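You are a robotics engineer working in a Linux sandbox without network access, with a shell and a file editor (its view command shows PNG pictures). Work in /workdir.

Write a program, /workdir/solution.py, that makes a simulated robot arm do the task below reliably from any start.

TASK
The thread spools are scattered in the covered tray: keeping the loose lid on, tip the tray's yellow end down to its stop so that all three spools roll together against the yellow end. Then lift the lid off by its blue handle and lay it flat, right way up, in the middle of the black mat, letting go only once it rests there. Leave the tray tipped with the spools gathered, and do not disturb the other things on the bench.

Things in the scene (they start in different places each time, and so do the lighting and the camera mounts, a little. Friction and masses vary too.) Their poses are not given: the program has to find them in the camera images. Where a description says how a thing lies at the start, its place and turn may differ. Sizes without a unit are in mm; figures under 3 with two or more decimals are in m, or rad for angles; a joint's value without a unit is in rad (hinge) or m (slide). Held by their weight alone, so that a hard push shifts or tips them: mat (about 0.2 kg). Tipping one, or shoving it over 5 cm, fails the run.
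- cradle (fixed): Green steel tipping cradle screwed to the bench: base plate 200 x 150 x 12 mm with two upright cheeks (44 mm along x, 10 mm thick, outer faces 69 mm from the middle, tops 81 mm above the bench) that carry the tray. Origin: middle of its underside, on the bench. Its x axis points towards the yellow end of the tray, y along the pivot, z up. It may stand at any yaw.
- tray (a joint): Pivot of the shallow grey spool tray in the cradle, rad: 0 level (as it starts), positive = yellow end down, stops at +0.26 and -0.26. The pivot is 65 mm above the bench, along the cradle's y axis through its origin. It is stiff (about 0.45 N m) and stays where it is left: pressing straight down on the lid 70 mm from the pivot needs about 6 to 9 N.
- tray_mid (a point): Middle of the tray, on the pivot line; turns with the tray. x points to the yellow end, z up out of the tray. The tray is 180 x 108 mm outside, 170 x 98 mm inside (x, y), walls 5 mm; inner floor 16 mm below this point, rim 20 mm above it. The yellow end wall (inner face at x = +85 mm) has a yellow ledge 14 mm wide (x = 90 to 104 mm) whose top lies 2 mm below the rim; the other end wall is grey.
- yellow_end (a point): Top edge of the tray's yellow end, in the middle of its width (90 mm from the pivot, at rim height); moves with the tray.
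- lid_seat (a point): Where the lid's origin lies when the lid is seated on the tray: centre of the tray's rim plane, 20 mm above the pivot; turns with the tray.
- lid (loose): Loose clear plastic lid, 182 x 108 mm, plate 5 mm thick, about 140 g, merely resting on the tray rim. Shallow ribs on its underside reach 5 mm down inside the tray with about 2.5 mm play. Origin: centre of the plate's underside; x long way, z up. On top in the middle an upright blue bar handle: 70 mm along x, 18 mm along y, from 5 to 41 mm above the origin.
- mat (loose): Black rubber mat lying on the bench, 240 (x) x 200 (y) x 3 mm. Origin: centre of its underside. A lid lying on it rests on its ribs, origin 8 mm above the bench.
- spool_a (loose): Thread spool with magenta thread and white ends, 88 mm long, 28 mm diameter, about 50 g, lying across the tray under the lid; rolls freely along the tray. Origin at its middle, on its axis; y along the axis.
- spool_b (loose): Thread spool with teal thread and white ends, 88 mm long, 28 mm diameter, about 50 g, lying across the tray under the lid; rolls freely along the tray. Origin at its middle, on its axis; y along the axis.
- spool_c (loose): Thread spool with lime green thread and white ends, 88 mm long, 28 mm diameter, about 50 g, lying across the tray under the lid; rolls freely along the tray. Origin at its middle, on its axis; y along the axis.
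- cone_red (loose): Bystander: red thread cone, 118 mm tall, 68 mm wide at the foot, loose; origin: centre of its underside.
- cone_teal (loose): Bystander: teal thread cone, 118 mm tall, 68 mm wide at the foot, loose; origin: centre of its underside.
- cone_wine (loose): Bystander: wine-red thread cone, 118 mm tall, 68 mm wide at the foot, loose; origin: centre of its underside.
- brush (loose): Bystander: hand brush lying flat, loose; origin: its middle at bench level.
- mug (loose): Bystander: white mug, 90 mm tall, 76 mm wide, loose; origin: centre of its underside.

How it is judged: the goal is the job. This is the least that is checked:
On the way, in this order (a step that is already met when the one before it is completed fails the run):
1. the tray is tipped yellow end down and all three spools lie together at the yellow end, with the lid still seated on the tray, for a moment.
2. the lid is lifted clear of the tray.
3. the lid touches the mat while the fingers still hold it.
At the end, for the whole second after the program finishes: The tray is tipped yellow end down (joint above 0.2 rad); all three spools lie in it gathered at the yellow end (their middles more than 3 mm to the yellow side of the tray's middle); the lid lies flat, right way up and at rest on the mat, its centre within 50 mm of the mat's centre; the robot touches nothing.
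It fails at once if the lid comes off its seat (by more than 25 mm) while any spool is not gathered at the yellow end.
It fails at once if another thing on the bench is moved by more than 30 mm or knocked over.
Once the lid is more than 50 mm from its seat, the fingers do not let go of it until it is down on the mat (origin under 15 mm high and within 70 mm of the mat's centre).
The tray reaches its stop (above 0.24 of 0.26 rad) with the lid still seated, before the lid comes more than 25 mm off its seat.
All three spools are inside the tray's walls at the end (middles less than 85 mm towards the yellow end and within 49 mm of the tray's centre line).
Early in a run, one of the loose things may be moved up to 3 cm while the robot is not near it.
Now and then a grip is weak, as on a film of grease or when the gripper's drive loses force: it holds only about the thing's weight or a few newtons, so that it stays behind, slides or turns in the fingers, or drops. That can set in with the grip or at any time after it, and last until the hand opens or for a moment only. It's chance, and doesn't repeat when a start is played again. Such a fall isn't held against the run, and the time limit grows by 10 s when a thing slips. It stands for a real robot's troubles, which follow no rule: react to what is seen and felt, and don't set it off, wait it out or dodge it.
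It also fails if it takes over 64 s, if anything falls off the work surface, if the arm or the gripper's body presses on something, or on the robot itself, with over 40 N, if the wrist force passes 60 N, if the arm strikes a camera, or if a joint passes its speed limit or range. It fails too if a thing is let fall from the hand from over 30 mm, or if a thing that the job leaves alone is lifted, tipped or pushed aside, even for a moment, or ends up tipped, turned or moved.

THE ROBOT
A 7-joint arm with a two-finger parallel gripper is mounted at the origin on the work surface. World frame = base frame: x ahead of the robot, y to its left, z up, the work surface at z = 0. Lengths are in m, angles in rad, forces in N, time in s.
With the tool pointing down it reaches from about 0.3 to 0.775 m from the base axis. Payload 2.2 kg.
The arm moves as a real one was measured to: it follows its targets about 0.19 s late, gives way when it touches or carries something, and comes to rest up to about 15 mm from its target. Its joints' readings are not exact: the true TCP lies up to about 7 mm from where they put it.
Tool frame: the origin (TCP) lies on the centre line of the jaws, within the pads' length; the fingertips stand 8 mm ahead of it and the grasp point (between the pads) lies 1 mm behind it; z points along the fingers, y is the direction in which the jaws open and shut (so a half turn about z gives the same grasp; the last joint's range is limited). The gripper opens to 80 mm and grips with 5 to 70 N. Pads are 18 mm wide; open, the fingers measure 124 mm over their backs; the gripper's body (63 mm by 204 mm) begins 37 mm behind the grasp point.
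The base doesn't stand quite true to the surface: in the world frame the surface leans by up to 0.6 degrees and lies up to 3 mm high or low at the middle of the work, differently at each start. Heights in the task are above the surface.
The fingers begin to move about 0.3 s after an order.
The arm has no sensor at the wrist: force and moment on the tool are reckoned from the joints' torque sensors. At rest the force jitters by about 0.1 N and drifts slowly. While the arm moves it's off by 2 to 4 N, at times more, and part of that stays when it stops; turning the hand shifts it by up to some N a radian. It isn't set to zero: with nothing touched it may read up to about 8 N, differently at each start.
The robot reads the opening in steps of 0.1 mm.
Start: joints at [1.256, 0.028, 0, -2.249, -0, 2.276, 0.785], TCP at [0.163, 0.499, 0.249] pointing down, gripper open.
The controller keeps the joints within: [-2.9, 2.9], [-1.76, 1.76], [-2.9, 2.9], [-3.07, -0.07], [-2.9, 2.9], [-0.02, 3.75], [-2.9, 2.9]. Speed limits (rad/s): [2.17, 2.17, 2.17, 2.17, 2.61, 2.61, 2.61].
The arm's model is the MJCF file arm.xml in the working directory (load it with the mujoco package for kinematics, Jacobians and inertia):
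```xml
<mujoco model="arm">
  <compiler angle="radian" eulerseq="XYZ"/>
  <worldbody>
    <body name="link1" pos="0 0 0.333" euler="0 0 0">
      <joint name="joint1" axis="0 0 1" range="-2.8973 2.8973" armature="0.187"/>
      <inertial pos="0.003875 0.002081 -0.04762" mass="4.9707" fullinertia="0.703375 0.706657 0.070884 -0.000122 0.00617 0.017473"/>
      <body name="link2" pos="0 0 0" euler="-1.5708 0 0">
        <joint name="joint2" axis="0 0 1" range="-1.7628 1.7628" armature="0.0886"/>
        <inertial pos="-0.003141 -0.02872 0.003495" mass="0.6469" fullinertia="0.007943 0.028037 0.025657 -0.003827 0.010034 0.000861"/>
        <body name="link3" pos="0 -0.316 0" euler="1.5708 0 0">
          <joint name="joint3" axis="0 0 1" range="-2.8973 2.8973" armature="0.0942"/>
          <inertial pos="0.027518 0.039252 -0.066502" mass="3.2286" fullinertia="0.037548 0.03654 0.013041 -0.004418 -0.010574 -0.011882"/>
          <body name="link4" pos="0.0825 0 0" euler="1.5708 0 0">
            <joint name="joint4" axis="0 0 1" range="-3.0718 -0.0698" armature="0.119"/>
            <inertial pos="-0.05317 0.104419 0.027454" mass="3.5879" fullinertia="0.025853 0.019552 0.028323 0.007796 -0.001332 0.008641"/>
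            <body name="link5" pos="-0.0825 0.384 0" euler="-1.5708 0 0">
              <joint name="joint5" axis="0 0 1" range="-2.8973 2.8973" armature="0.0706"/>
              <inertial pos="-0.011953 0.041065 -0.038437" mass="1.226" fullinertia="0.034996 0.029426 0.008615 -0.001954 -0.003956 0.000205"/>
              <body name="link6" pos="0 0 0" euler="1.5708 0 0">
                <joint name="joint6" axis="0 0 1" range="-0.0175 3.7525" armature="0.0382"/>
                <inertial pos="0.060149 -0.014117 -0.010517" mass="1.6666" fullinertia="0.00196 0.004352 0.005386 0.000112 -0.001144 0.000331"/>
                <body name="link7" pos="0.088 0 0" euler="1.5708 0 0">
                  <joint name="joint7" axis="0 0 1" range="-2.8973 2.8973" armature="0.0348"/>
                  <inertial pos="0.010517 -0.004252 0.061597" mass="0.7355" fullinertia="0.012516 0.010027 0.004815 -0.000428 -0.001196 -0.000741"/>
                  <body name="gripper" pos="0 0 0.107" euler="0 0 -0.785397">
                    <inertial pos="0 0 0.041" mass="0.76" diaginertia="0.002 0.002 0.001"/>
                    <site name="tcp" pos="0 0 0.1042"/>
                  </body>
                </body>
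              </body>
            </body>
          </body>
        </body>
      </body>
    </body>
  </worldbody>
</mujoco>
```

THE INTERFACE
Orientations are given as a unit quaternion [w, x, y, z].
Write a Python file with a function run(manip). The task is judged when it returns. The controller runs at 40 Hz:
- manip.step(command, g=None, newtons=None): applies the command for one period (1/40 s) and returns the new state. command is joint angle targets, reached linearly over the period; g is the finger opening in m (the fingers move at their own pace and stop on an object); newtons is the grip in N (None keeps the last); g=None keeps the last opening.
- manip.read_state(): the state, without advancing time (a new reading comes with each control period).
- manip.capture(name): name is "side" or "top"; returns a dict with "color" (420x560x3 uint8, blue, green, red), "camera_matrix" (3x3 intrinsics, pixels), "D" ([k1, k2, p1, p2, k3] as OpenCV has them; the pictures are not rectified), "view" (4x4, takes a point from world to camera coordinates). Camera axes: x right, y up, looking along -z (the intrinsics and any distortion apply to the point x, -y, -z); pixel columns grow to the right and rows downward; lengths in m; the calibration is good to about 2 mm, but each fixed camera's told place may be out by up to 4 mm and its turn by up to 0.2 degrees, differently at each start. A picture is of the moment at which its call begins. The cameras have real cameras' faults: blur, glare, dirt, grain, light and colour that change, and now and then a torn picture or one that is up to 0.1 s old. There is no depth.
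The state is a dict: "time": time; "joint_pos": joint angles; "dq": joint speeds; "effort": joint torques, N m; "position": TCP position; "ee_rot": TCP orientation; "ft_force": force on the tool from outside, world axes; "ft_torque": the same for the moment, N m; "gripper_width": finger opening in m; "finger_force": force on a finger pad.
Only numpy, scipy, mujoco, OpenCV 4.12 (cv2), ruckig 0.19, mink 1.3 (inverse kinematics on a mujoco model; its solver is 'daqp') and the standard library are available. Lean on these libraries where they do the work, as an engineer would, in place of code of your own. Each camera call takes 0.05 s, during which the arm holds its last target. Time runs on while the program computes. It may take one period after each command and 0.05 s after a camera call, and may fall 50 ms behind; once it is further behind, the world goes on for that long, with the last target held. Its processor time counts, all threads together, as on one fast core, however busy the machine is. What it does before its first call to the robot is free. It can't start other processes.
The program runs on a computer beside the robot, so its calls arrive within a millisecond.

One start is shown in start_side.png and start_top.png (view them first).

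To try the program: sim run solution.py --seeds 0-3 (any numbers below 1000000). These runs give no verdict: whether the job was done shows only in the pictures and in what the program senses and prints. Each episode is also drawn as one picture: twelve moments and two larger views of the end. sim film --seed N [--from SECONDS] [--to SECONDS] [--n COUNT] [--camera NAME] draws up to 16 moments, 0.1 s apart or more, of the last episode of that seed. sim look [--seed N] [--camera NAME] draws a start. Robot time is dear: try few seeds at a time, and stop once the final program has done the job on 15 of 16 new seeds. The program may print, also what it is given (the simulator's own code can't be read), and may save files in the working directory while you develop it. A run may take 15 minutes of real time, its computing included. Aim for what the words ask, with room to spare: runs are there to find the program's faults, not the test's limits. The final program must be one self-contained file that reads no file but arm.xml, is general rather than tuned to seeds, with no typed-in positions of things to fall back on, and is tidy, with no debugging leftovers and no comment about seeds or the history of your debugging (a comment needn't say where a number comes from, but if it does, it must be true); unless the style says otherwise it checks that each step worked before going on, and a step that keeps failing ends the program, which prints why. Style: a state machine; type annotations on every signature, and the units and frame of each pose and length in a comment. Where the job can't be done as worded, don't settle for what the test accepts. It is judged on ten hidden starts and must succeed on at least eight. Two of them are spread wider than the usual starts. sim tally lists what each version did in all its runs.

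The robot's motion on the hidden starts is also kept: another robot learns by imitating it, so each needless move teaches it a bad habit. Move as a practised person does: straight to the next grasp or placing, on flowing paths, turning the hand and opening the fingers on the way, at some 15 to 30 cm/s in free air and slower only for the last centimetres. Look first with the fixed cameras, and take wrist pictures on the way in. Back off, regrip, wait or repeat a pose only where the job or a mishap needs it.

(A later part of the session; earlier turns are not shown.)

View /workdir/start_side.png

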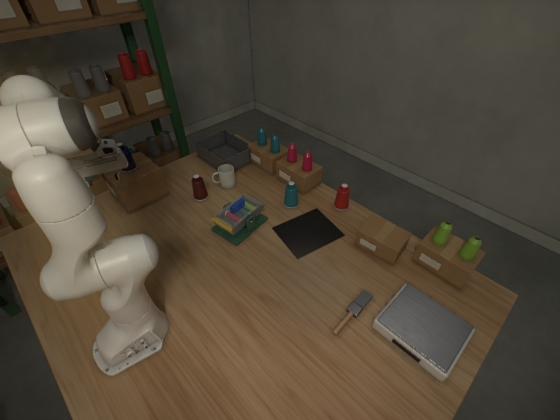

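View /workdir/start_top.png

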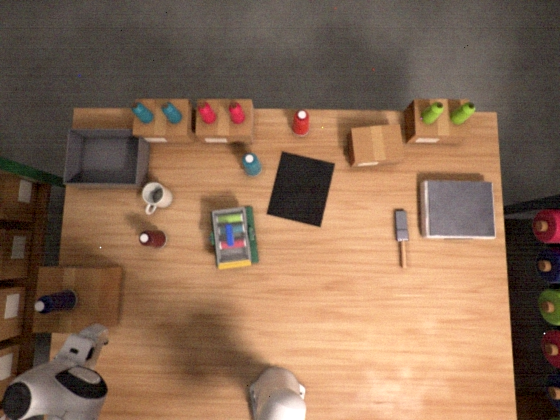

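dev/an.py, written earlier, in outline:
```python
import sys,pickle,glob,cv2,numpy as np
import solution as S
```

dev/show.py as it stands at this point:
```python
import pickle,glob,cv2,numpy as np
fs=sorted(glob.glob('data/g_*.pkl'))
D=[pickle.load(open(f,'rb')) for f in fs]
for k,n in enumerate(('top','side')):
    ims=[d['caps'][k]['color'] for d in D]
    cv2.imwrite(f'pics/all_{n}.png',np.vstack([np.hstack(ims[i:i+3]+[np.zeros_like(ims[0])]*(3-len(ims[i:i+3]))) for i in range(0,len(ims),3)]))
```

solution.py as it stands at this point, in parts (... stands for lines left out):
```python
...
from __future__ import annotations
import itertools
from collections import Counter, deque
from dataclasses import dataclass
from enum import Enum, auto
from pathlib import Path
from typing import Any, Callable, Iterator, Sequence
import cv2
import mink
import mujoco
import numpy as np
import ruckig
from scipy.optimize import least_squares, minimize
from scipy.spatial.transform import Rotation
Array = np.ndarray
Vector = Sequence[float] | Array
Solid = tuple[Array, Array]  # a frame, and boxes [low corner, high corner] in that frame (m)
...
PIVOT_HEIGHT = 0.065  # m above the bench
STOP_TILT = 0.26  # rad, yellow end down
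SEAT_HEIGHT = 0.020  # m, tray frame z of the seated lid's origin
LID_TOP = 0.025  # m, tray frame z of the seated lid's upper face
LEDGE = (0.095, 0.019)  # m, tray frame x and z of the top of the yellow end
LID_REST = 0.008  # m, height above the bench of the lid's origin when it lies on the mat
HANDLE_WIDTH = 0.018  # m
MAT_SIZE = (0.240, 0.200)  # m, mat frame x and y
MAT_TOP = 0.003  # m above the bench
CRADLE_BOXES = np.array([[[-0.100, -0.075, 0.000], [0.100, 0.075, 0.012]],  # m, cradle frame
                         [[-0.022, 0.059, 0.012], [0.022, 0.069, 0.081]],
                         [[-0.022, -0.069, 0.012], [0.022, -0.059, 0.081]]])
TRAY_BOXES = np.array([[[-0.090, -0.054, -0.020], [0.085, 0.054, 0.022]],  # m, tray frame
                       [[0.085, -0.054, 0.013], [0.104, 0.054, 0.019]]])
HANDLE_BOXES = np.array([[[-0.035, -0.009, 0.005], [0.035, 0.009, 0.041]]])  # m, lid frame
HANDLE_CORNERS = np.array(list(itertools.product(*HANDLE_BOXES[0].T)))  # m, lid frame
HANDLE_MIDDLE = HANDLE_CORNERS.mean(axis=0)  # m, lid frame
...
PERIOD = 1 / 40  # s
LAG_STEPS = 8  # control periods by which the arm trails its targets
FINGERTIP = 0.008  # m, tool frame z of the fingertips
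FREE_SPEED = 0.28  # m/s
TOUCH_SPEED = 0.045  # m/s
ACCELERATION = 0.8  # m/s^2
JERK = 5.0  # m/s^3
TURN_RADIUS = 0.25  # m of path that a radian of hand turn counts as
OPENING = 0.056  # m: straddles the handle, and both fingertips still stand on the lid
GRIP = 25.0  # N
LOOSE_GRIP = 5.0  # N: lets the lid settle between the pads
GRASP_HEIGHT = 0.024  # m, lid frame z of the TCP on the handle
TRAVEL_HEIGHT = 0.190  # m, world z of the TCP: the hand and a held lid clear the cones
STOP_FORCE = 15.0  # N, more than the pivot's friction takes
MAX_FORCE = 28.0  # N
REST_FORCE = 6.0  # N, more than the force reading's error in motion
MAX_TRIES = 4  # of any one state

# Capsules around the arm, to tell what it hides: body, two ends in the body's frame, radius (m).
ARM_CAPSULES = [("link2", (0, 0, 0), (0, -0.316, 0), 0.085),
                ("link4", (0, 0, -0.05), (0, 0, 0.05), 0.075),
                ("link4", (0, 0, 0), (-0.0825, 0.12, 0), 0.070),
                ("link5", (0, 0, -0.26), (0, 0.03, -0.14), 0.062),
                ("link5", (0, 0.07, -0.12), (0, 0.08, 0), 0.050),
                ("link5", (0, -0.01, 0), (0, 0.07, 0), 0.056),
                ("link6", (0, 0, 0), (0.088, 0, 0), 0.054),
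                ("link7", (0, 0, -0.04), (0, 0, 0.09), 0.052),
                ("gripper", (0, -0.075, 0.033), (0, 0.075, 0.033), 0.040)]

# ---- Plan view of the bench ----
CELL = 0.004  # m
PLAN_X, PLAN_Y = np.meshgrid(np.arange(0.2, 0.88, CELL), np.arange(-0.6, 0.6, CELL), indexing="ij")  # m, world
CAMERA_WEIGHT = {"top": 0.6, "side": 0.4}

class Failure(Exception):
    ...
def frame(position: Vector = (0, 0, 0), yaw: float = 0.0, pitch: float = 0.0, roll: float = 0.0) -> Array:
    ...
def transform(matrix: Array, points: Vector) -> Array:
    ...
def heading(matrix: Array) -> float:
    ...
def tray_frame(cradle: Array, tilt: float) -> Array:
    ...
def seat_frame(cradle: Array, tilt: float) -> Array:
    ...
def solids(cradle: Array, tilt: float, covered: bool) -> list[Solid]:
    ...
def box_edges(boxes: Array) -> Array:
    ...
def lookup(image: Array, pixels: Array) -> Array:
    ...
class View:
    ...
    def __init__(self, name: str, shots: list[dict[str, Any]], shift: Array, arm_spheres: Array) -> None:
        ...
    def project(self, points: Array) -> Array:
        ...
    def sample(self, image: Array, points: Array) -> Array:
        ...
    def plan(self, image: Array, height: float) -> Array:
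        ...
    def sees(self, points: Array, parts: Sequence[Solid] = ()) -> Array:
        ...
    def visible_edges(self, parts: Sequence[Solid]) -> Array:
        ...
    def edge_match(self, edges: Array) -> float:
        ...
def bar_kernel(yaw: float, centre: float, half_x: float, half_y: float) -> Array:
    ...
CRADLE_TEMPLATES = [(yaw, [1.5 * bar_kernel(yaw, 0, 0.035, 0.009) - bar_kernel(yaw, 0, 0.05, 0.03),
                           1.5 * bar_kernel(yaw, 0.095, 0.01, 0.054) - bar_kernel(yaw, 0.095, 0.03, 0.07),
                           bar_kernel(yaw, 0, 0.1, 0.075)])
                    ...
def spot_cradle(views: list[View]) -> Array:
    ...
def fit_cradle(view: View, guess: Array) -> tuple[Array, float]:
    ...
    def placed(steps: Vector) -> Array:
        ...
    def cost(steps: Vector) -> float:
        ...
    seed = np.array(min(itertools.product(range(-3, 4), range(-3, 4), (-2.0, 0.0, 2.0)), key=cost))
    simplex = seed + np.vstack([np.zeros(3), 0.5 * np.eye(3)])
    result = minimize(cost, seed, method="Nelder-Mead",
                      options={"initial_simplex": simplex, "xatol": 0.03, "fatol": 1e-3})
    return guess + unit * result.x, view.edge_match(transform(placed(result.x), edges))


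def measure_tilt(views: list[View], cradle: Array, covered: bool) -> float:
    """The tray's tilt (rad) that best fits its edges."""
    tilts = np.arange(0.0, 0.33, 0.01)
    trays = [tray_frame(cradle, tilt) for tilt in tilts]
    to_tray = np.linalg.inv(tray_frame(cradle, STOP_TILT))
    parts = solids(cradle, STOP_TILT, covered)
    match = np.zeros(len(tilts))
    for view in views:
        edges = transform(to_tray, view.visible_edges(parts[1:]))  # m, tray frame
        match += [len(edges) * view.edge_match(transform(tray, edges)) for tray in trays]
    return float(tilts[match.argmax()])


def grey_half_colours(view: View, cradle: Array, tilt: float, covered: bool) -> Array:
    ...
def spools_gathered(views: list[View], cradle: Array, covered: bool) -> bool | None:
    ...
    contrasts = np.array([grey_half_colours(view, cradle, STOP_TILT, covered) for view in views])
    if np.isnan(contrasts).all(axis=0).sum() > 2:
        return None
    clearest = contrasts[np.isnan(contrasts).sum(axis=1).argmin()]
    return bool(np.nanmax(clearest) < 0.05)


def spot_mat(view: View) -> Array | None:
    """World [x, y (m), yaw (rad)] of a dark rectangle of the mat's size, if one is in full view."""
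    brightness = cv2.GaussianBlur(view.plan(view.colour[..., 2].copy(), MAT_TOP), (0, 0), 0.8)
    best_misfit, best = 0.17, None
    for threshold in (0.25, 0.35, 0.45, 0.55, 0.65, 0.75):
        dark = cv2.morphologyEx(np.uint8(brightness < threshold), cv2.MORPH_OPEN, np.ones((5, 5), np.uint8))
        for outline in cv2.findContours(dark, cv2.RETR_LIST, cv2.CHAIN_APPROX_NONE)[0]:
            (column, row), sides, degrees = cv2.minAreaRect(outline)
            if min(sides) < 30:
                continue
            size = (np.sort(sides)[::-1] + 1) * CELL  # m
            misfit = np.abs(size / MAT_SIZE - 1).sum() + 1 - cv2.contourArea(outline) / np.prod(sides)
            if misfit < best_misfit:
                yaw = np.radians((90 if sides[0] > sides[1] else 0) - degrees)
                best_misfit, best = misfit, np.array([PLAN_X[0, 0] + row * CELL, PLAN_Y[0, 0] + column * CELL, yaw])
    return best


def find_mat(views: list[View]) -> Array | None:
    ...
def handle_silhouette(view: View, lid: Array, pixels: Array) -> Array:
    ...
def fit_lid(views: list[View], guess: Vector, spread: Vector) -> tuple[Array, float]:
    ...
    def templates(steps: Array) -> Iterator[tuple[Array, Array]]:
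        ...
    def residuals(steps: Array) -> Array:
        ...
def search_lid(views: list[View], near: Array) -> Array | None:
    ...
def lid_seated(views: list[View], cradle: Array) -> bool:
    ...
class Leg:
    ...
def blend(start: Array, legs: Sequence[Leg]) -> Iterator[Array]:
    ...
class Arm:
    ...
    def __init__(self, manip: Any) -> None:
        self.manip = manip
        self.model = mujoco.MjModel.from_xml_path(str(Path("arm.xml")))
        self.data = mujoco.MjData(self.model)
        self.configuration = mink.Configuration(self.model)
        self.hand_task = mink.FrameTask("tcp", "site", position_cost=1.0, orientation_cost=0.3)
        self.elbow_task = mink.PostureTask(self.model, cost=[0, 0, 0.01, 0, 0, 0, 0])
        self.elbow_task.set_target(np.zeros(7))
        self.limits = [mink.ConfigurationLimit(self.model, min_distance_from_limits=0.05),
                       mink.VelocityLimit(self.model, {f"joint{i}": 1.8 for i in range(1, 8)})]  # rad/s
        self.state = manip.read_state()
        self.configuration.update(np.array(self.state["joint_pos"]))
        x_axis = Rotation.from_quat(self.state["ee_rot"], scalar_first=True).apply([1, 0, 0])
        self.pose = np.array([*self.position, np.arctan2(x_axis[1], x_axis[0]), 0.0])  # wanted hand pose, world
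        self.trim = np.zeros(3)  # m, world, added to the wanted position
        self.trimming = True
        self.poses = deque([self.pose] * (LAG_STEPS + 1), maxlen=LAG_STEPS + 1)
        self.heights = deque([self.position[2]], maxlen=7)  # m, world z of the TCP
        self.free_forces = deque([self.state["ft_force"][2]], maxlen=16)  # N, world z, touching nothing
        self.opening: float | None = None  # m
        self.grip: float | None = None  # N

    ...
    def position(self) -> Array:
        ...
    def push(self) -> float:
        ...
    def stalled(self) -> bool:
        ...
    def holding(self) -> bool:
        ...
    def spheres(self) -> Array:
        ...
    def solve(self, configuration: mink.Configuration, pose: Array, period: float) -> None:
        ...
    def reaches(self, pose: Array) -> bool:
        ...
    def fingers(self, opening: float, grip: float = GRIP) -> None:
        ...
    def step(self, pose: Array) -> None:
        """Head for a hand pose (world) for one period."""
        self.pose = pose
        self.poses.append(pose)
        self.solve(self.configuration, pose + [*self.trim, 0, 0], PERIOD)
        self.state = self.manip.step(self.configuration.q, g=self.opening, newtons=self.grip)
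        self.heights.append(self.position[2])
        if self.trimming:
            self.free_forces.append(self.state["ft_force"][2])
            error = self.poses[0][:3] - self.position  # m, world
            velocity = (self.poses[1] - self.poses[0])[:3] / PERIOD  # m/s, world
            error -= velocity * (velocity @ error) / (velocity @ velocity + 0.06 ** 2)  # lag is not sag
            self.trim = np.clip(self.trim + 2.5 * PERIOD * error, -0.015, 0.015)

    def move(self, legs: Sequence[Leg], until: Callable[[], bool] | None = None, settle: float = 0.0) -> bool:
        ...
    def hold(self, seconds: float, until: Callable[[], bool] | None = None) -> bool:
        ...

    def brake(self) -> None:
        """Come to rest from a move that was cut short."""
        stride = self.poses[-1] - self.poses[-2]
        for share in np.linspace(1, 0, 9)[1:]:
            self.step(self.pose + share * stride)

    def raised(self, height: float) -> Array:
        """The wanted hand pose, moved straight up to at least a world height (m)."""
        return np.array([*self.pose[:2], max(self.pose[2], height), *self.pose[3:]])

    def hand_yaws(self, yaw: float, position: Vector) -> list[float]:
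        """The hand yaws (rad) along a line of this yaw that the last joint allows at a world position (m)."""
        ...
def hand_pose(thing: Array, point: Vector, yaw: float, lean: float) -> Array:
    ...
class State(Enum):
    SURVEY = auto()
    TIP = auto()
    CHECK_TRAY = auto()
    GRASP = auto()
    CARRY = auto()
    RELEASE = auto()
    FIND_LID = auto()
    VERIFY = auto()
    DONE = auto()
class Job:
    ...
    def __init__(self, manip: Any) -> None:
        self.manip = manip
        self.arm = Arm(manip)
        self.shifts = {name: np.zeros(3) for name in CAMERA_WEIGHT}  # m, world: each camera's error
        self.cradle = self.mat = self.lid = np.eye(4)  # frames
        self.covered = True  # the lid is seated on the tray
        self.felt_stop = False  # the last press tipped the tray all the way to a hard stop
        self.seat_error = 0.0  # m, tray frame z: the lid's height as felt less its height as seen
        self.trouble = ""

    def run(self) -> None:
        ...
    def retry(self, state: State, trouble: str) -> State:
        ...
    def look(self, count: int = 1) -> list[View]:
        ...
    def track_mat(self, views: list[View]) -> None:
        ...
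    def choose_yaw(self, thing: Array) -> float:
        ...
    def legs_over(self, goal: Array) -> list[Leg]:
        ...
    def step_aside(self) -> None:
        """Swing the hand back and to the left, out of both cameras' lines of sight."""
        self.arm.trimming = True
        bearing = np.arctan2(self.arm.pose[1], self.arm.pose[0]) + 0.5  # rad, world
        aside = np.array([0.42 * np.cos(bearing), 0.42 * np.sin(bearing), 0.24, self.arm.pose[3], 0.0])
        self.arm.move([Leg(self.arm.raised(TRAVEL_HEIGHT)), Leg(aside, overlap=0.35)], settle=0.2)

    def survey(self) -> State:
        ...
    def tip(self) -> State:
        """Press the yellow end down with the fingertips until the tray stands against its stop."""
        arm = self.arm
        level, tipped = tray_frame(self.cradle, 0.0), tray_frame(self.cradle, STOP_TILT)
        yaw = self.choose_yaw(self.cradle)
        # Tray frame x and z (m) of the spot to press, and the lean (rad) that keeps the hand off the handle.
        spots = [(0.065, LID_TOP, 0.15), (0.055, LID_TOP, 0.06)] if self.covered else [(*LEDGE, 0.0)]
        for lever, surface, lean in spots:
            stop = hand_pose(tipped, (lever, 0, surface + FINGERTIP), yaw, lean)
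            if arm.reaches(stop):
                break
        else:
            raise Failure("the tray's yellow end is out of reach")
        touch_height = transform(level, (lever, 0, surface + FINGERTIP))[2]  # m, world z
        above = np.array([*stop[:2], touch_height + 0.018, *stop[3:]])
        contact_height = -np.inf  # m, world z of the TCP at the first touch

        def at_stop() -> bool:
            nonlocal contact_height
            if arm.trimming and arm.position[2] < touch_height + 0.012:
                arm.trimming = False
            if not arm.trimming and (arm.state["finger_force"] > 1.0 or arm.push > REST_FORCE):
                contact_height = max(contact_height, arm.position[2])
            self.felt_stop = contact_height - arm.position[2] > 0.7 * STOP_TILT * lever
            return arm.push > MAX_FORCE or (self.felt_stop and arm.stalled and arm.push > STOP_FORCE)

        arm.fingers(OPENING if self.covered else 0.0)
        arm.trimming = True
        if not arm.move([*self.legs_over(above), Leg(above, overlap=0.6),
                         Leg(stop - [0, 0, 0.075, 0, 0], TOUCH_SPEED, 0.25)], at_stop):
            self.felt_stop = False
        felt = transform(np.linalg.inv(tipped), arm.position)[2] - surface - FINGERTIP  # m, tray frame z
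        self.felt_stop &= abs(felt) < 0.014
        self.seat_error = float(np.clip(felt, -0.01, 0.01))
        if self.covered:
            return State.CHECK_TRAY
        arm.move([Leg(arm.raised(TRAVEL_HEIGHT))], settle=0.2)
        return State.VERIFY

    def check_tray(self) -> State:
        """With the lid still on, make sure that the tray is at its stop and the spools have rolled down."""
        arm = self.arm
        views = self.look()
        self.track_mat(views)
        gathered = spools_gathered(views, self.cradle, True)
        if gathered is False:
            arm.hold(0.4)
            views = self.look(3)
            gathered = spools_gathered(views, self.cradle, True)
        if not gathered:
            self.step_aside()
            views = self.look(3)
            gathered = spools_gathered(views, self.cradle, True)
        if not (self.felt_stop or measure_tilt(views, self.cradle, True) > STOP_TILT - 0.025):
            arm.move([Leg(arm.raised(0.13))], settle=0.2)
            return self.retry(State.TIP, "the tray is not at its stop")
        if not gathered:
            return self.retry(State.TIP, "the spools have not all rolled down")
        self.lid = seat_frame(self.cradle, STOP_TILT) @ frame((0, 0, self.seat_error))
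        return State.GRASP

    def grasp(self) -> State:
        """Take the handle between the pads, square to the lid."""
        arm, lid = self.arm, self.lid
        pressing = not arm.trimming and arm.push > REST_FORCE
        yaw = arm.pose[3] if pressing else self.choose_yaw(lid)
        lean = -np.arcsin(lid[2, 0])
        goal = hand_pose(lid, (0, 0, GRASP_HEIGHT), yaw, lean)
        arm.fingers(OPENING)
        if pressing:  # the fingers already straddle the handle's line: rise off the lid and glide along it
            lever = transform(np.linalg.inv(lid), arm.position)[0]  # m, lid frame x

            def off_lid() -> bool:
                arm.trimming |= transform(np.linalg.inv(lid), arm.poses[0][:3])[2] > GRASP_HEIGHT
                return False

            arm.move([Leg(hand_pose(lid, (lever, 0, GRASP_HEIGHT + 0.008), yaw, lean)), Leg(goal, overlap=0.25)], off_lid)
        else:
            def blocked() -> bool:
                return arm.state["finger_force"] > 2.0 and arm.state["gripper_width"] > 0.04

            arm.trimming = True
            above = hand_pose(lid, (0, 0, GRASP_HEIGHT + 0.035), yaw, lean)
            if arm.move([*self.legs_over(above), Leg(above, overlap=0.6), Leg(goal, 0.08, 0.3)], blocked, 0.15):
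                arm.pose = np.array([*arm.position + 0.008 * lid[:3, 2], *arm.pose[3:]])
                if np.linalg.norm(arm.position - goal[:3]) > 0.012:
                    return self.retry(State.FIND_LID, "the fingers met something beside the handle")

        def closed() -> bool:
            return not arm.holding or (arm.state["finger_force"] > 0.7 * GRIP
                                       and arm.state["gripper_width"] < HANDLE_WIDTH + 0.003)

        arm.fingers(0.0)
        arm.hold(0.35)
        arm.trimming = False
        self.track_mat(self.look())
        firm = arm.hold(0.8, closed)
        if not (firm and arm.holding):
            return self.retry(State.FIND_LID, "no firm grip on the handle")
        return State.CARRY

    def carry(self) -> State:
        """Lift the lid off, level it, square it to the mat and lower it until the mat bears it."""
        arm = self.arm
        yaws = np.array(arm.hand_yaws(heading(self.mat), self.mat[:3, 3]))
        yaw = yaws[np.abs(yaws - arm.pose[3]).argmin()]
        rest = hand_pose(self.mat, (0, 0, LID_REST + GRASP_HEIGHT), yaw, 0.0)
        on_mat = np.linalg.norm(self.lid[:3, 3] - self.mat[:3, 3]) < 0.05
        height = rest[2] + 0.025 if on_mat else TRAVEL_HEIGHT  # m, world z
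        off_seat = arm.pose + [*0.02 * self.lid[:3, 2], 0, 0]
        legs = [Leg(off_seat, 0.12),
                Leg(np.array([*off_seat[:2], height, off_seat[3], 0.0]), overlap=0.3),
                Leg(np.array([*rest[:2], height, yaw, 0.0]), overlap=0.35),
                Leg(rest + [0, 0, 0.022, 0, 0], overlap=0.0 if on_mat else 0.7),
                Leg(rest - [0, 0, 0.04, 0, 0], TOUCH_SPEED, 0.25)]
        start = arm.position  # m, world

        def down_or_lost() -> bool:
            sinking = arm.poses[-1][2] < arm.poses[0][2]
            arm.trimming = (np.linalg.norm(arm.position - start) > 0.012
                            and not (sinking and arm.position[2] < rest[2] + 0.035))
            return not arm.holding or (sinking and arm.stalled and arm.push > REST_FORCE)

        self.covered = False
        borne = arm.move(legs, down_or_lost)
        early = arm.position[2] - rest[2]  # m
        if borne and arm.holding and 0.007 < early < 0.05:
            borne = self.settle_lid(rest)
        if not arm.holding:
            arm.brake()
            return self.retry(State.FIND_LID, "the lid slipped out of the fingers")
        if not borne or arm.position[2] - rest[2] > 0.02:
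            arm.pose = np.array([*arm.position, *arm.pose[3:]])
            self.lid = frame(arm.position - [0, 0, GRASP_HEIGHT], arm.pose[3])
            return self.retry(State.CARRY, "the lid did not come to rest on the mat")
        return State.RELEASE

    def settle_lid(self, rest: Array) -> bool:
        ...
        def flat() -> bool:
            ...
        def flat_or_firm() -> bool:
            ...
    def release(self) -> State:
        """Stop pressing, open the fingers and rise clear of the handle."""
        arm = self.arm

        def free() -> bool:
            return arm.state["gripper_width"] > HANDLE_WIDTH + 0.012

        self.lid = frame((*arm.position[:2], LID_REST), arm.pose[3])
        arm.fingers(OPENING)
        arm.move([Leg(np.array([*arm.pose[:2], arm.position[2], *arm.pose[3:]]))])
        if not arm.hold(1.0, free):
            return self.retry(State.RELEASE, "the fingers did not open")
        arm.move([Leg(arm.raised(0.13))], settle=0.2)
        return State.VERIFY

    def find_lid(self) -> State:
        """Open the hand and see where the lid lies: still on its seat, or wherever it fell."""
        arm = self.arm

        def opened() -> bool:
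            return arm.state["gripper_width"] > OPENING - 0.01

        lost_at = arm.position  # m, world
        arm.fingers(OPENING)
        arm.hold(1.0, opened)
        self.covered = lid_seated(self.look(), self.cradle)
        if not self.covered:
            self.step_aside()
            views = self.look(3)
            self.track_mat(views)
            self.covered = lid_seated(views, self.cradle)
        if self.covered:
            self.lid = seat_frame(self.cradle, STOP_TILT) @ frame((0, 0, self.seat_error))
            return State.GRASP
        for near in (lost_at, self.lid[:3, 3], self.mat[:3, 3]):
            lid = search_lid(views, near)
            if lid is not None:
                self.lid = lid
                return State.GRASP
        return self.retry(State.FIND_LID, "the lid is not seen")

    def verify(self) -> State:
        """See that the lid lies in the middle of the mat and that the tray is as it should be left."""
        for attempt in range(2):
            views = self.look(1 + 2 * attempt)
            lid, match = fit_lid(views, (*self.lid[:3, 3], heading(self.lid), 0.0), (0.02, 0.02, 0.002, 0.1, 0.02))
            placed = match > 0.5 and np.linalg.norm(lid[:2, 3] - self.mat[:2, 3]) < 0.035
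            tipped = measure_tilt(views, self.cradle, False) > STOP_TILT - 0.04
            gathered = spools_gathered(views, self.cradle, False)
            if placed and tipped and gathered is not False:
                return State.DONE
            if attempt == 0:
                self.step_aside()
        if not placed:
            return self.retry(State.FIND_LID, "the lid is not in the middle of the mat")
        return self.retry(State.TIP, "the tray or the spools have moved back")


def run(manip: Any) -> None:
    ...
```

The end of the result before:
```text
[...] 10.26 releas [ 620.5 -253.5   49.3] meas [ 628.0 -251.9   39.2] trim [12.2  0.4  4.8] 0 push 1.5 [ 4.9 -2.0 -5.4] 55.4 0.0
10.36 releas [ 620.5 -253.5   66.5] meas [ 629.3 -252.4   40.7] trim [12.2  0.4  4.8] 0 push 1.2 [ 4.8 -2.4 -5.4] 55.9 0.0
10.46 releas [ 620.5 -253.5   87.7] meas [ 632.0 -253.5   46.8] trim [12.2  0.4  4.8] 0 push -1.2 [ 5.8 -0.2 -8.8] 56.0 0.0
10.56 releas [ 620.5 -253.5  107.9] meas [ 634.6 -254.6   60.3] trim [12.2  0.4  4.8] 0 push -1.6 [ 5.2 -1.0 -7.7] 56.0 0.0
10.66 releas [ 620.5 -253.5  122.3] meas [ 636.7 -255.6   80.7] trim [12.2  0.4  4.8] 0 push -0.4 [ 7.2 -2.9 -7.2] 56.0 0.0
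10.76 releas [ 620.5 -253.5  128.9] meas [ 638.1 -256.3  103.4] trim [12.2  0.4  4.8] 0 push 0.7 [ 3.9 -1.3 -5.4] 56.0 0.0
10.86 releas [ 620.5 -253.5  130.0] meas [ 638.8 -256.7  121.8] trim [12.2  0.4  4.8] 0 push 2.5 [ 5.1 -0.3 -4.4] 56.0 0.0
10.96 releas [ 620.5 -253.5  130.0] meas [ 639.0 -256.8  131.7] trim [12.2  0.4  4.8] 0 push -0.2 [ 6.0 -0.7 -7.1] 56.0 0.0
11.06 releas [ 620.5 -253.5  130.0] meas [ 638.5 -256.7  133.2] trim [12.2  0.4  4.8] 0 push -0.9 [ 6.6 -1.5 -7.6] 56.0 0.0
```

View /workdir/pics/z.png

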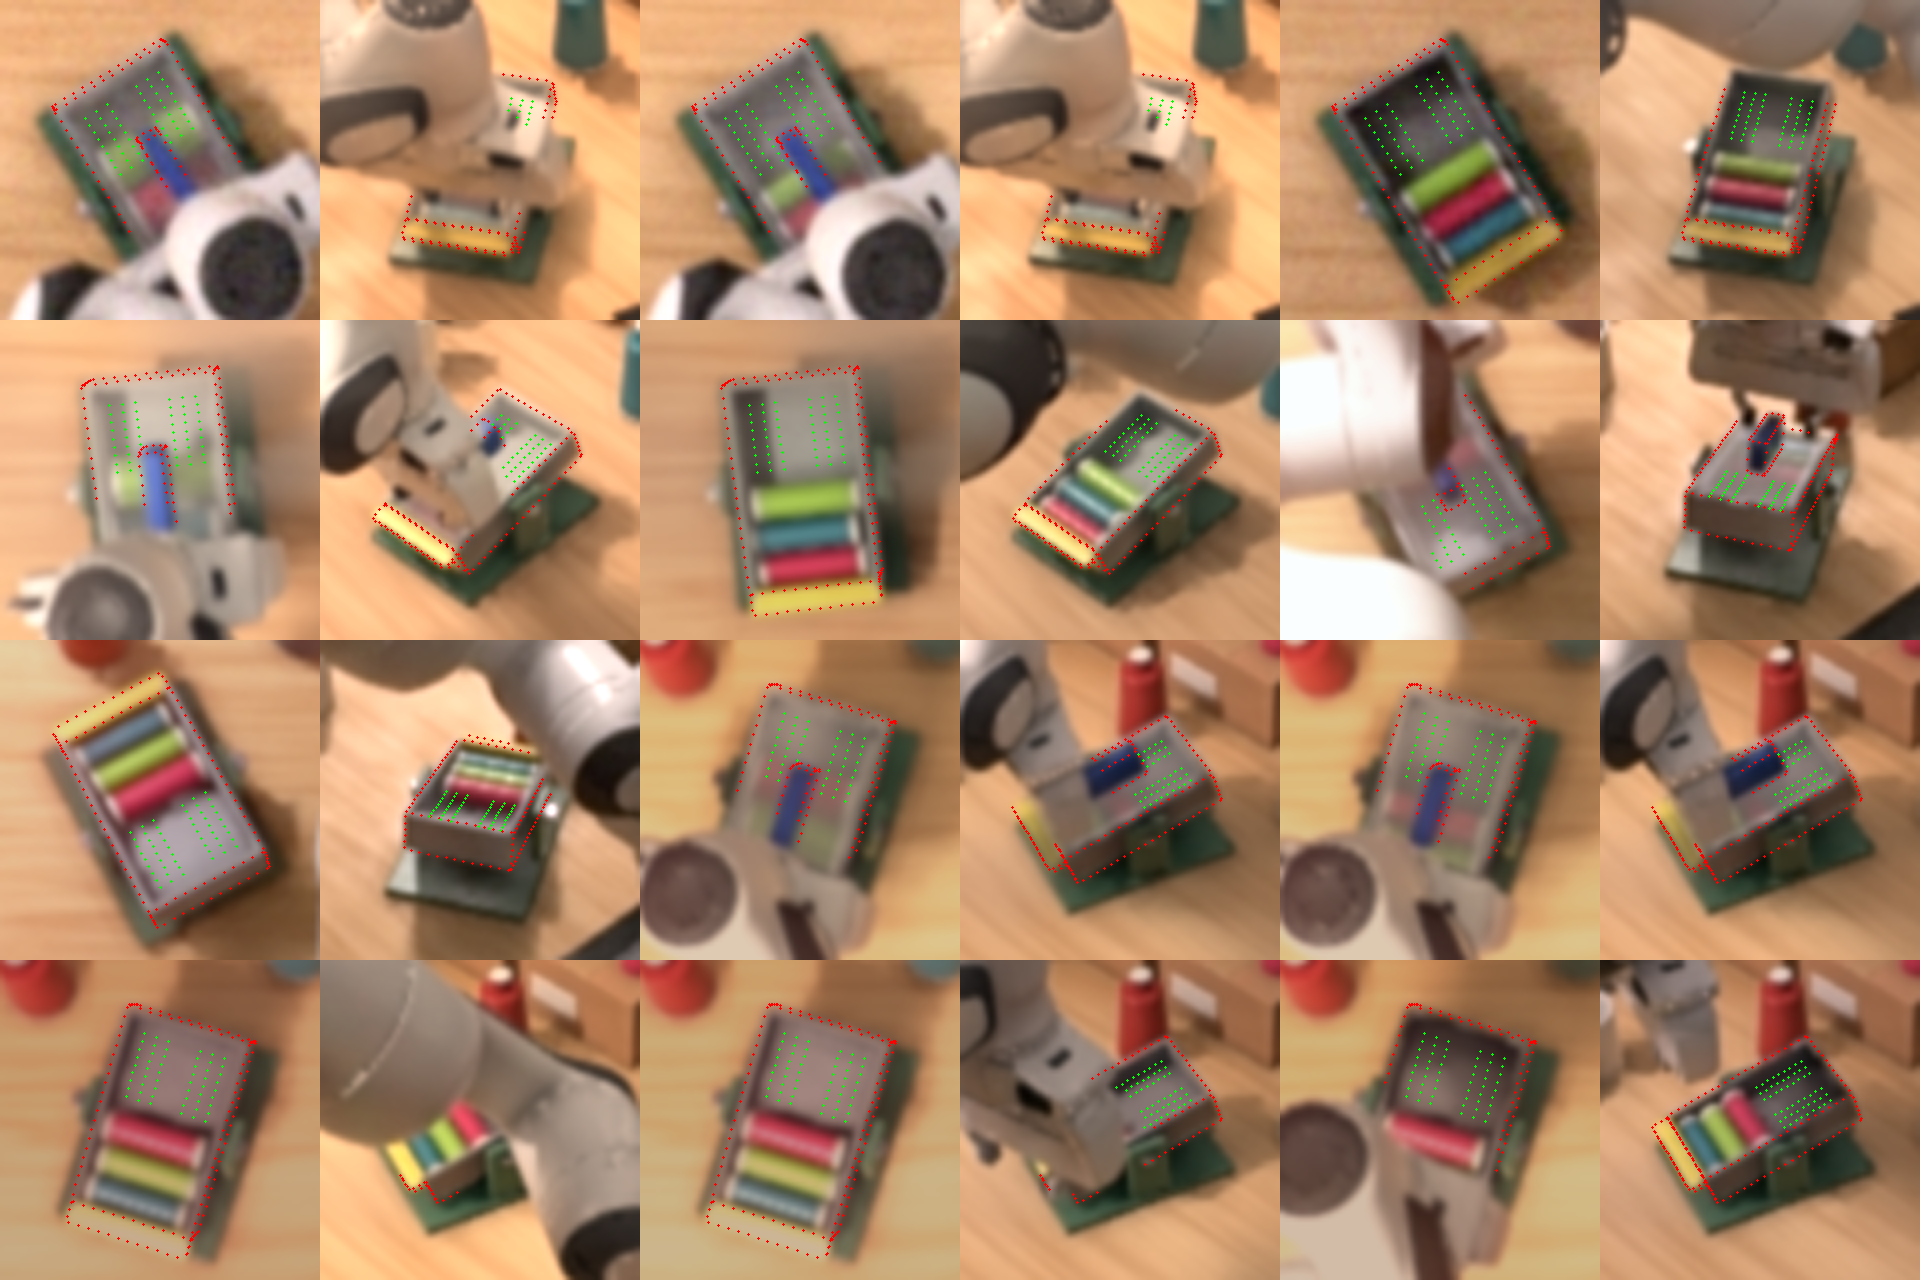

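```bash
cd /workdir; cat > dev/ed2.py <<'E'
s=open('solution.py').read()
def rep(a,b):
    global s
    assert s.count(a)==1,a
    s=s.replace(a,b)
def between(a,b,new):
    global s
    i=s.index(a); j=s.index(b,i); s=s[:i]+new+s[j:]
rep('''                ("gripper", (0, -0.075, 0.033), (0, 0.075, 0.033), 0.040)]''','''                ("gripper", (0, -0.085, 0.005), (0, 0.085, 0.005), 0.040),
                ("gripper", (0, -0.085, 0.045), (0, 0.085, 0.045), 0.032)]''')
between('def measure_tilt','def spot_mat','''def measure_tilt(side: View, cradle: Array, covered: bool) -> float | None:
    """The tray's tilt (rad) that best fits its edges in the side view; None if it is mostly hidden."""
    edges = side.visible_edges(solids(cradle, STOP_TILT, covered)[1:])  # m, world
    if len(edges) < 15:
        return None
    edges = transform(np.linalg.inv(tray_frame(cradle, STOP_TILT)), edges)  # m, tray frame
    tilts = np.arange(0.0, 0.31, 0.01)
    return float(tilts[np.argmax([side.edge_match(transform(tray_frame(cradle, tilt), edges)) for tilt in tilts])])


def grey_half_chroma(view: View, cradle: Array, covered: bool) -> Array:
    """The chroma of each strip across the tipped tray's grey half that this camera sees."""
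    tray = tray_frame(cradle, STOP_TILT)
    lanes = np.linspace(0.015, 0.035, 6)  # m, tray frame y: beside the handle
    x, y = np.meshgrid(np.arange(-0.070, -0.013, 0.007), np.r_[-lanes, lanes], indexing="ij")  # m, tray frame
    points = transform(tray, np.dstack([x, y, np.full_like(x, 0.006)]))  # m, world: where a spool would be
    eye = transform(np.linalg.inv(tray), view.eye)  # m, tray frame
    floor_x = x + 0.022 * (x - eye[0]) / eye[2]  # m, tray frame: where the line of sight meets the floor
    seen = view.sees(points, solids(cradle, STOP_TILT, covered)[::2]) & (floor_x < -0.005)
    strips = seen.sum(axis=1) >= 3
    colour = (view.sample(view.colour, points) * seen[..., None]).sum(axis=1)[strips] / seen.sum(axis=1)[strips, None]
    return (colour + 0.1) / (colour + 0.1).sum(axis=1, keepdims=True)


def spools_gathered(views: list[View], cradle: Array, covered: bool) -> bool | None:
    """Whether the tipped tray's grey half is evenly grey, so free of spools; None if it is hidden."""
    chroma = max((grey_half_chroma(view, cradle, covered) for view in views), key=len)
    if len(chroma) < 4:
        return None
    contrast = np.linalg.norm(chroma[:, None] - chroma, axis=2).max()
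    return bool(contrast < (0.035 if covered else 0.07))  # the lid dulls the threads' colours


''')
rep('''self.trim = np.zeros(3)  # m, world, added to the wanted position
        self.trimming = True''','''self.trim = np.array([0.0, 0.0, 0.002])  # m, world, added to the wanted position
        self.airborne = True  # no contact is near, so that sag and the force reading's zero can be learnt''')
between('        if self.trimming:\n','    def move','''        if self.airborne:
            self.free_forces.append(self.state["ft_force"][2])
        if self.airborne or (not self.stalled and self.push < REST_FORCE / 2):
            error = (self.poses[0][:3] - self.position) * [1, 1, self.airborne]  # m, world
            speed = np.linalg.norm((self.poses[1] - self.poses[0])[:3]) / PERIOD  # m/s
            gain = 3.0 / (1 + (speed / 0.08) ** 2)  # 1/s: at speed the error is lag rather than sag
            self.trim = np.clip(self.trim + gain * PERIOD * error, -0.015, 0.015)

''')
rep('''    def raised(self''','''    def ease(self) -> None:
        """Stop pressing down, without moving."""
        self.move([Leg(np.array([*self.pose[:2], self.position[2], *self.pose[3:]]))])

    def raised(self''')
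rep("        arm.move([Leg(np.array([*arm.pose[:2], arm.position[2], *arm.pose[3:]]))])\n","        arm.ease()\n")
rep("HANDLE_WIDTH + 0.012","HANDLE_WIDTH + 0.004")
s=s.replace('.trimming','.airborne')
rep("MAX_FORCE = 28.0","MAX_FORCE = 25.0")
rep('''        if self.covered:
            return State.CHECK_TRAY
        arm.move([Leg(arm.raised(TRAVEL_HEIGHT))], settle=0.2)
        return State.VERIFY
''','''        if self.covered:
            arm.ease()  # the spools roll meanwhile
            return State.CHECK_TRAY
        arm.move([Leg(arm.raised(TRAVEL_HEIGHT))], settle=0.2)
        self.jolted = False
        return State.VERIFY
''')
between("        views = self.look()\n        self.track_mat(views)\n        gathered","        self.lid = seat_frame",'''        for count in (1, 1, 3):
            views = self.look(count)
            gathered = spools_gathered(views, self.cradle, True)
            if gathered is not False:
                break
        self.track_mat(views)
        if not (gathered and self.felt_stop):
            self.step_aside()
            views = self.look(3)
            if not (self.felt_stop or (measure_tilt(views[1], self.cradle, True) or 0.0) > STOP_TILT - 0.035):
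                return self.retry(State.TIP, "the tray is not at its stop")
            if not spools_gathered(views, self.cradle, True):
                return self.retry(State.TIP, "the spools have not all rolled down")
''')
rep('''        pressing = not arm.airborne and arm.push > REST_FORCE
        yaw = arm.pose[3] if pressing else self.choose_yaw(lid)''','''        on_lid = not arm.airborne
        yaw = arm.pose[3] if on_lid else self.choose_yaw(lid)''')
rep("        if pressing:  #","        if on_lid:  #")
rep('''            arm.airborne = True
            above = hand_pose(lid''','''            above = hand_pose(lid''')
rep('''        arm.hold(1.0, opened)
''','''        arm.hold(1.0, opened)
        arm.airborne = True
''')
rep('''        self.arm.airborne = True
        bearing''','''        bearing''')
rep('''Leg(aside, overlap=0.35)], settle=0.2)
''','''Leg(aside, overlap=0.35)], settle=0.2)
        self.arm.airborne = True
''')
rep('''        if not self.covered:
            self.step_aside()''','''        if not self.covered:
            self.jolted = True
            self.step_aside()''')
rep('''        self.seat_error = 0.0''','''        self.jolted = False  # a falling lid may have knocked the tray back
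        self.seat_error = 0.0''')
rep('''            tipped = measure_tilt(views, self.cradle, False) > STOP_TILT - 0.04
            gathered = spools_gathered(views, self.cradle, False)
            if placed and tipped and gathered is not False:''','''            if self.jolted:
                tipped = (measure_tilt(views[1], self.cradle, False) or 0.0) > STOP_TILT - 0.035
            else:
                tipped = True  # it was felt at its stop and stays where it is left
            if placed and tipped and spools_gathered(views, self.cradle, False) is not False:''')
rep('''        rest = hand_pose(self.mat, (0, 0, LID_REST + GRASP_HEIGHT), yaw, 0.0)
''','''        held_at = transform(np.linalg.inv(self.lid), arm.position)[2]  # m, lid frame z of the TCP
        rest = hand_pose(self.mat, (0, 0, LID_REST + held_at + self.seat_error), yaw, 0.0)
''')
open('solution.py','w').write(s)
E
python dev/ed2.py
cat > dev/cov.py <<'E'
import sys,pickle,glob,numpy as np,mink
sys.path.insert(0,'.')
import solution as S
from collections import Counter
D=[pickle.load(open(f,'rb')) for f in sorted(glob.glob('data/g_*.pkl'))]
class M:
    def read_state(s): return dict(D[0]['state'])
rng=np.random.default_rng(0); cnt=Counter(); q7=[];unreach=[]
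V=[[S.View(n,d['caps'][i:i+1],np.zeros(3),None) for i,n in enumerate(('top','side'))] for d in D]
for k in range(500):
    job=S.Job(M()); a=job.arm
    x,y,yaw=rng.uniform(.43,.70),rng.uniform(-.06,.32),rng.uniform(-np.pi,np.pi)
    job.cradle=C=S.frame((x,y,0),yaw); job.mat=S.frame((rng.uniform(.38,.67),rng.uniform(-.38,-.1),0),rng.uniform(-.8,.8))
    hy=job.choose_yaw(C)
    for lever,lean in((.065,.15),(.055,.06)):
        p=S.hand_pose(S.tray_frame(C,.26),(lever,0,.033),hy,lean)
        if a.reaches(p): break
    else: unreach.append((round(np.hypot(x,y),3),round(yaw-np.arctan2(y,x),1))); continue
    for _ in range(20): a.solve(a.configuration,p,.2)
    a.state['joint_pos']=a.configuration.q; a.state['gripper_width']=.056; q7.append(a.configuration.q.copy())
    vs=V[k%8]
    for v in vs: v.arm_spheres=a.spheres()
    n=[len(S.grey_half_chroma(v,C,True)) for v in vs]; cnt[max(n)]+=1
    if max(n)<4: print(round(x,2),round(y,2),round(yaw,2),n)
print(sorted(cnt.items()),unreach); print(np.min(q7,0).round(2),np.max(q7,0).round(2))
from an import views
for f in glob.glob('logs/r_*'):
    d=pickle.load(open(f,'rb'))
    for l in d['looks']:
        if l['tag'] in('grasp',): continue
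        o=[]
        for v in views(l):
            c=S.grey_half_chroma(v,d['cradle'],l['tag']!='verify'); o.append((len(c),float(np.linalg.norm(c[:,None]-c,axis=2).max(initial=0).round(3))))
        print(l['tag'],o)
E
python dev/cov.py
```

```text
[(5, 1), (6, 14), (7, 23), (8, 113), (9, 347)] [(np.float64(0.737), np.float64(-0.4)), (np.float64(0.755), np.float64(0.2))]
[-0.27  0.09 -0.   -2.85 -0.6   1.84 -2.12] [ 0.77  1.19  0.   -0.78  0.63  3.09  2.43]
survey [(9, 0.112), (9, 0.065)]
check_tray [(9, 0.043), (9, 0.012)]
verify [(9, 0.008), (9, 0.001)]
survey [(9, 0.162), (9, 0.083)]
check_tray [(9, 0.073), (4, 0.001)]
check_tray [(9, 0.008), (4, 0.002)]
verify [(9, 0.023), (9, 0.004)]
survey [(8, 0.149), (4, 0.056)]
check_tray [(8, 0.018), (4, 0.036)]
verify [(8, 0.008), (4, 0.024)]
survey [(9, 0.113), (9, 0.122)]
check_tray [(9, 0.046), (9, 0.018)]
check_tray [(9, 0.008), (9, 0.016)]
verify [(9, 0.005), (0, 0.0)]
verify [(9, 0.005), (9, 0.001)]
verify [(9, 0.012), (9, 0.004)]
```

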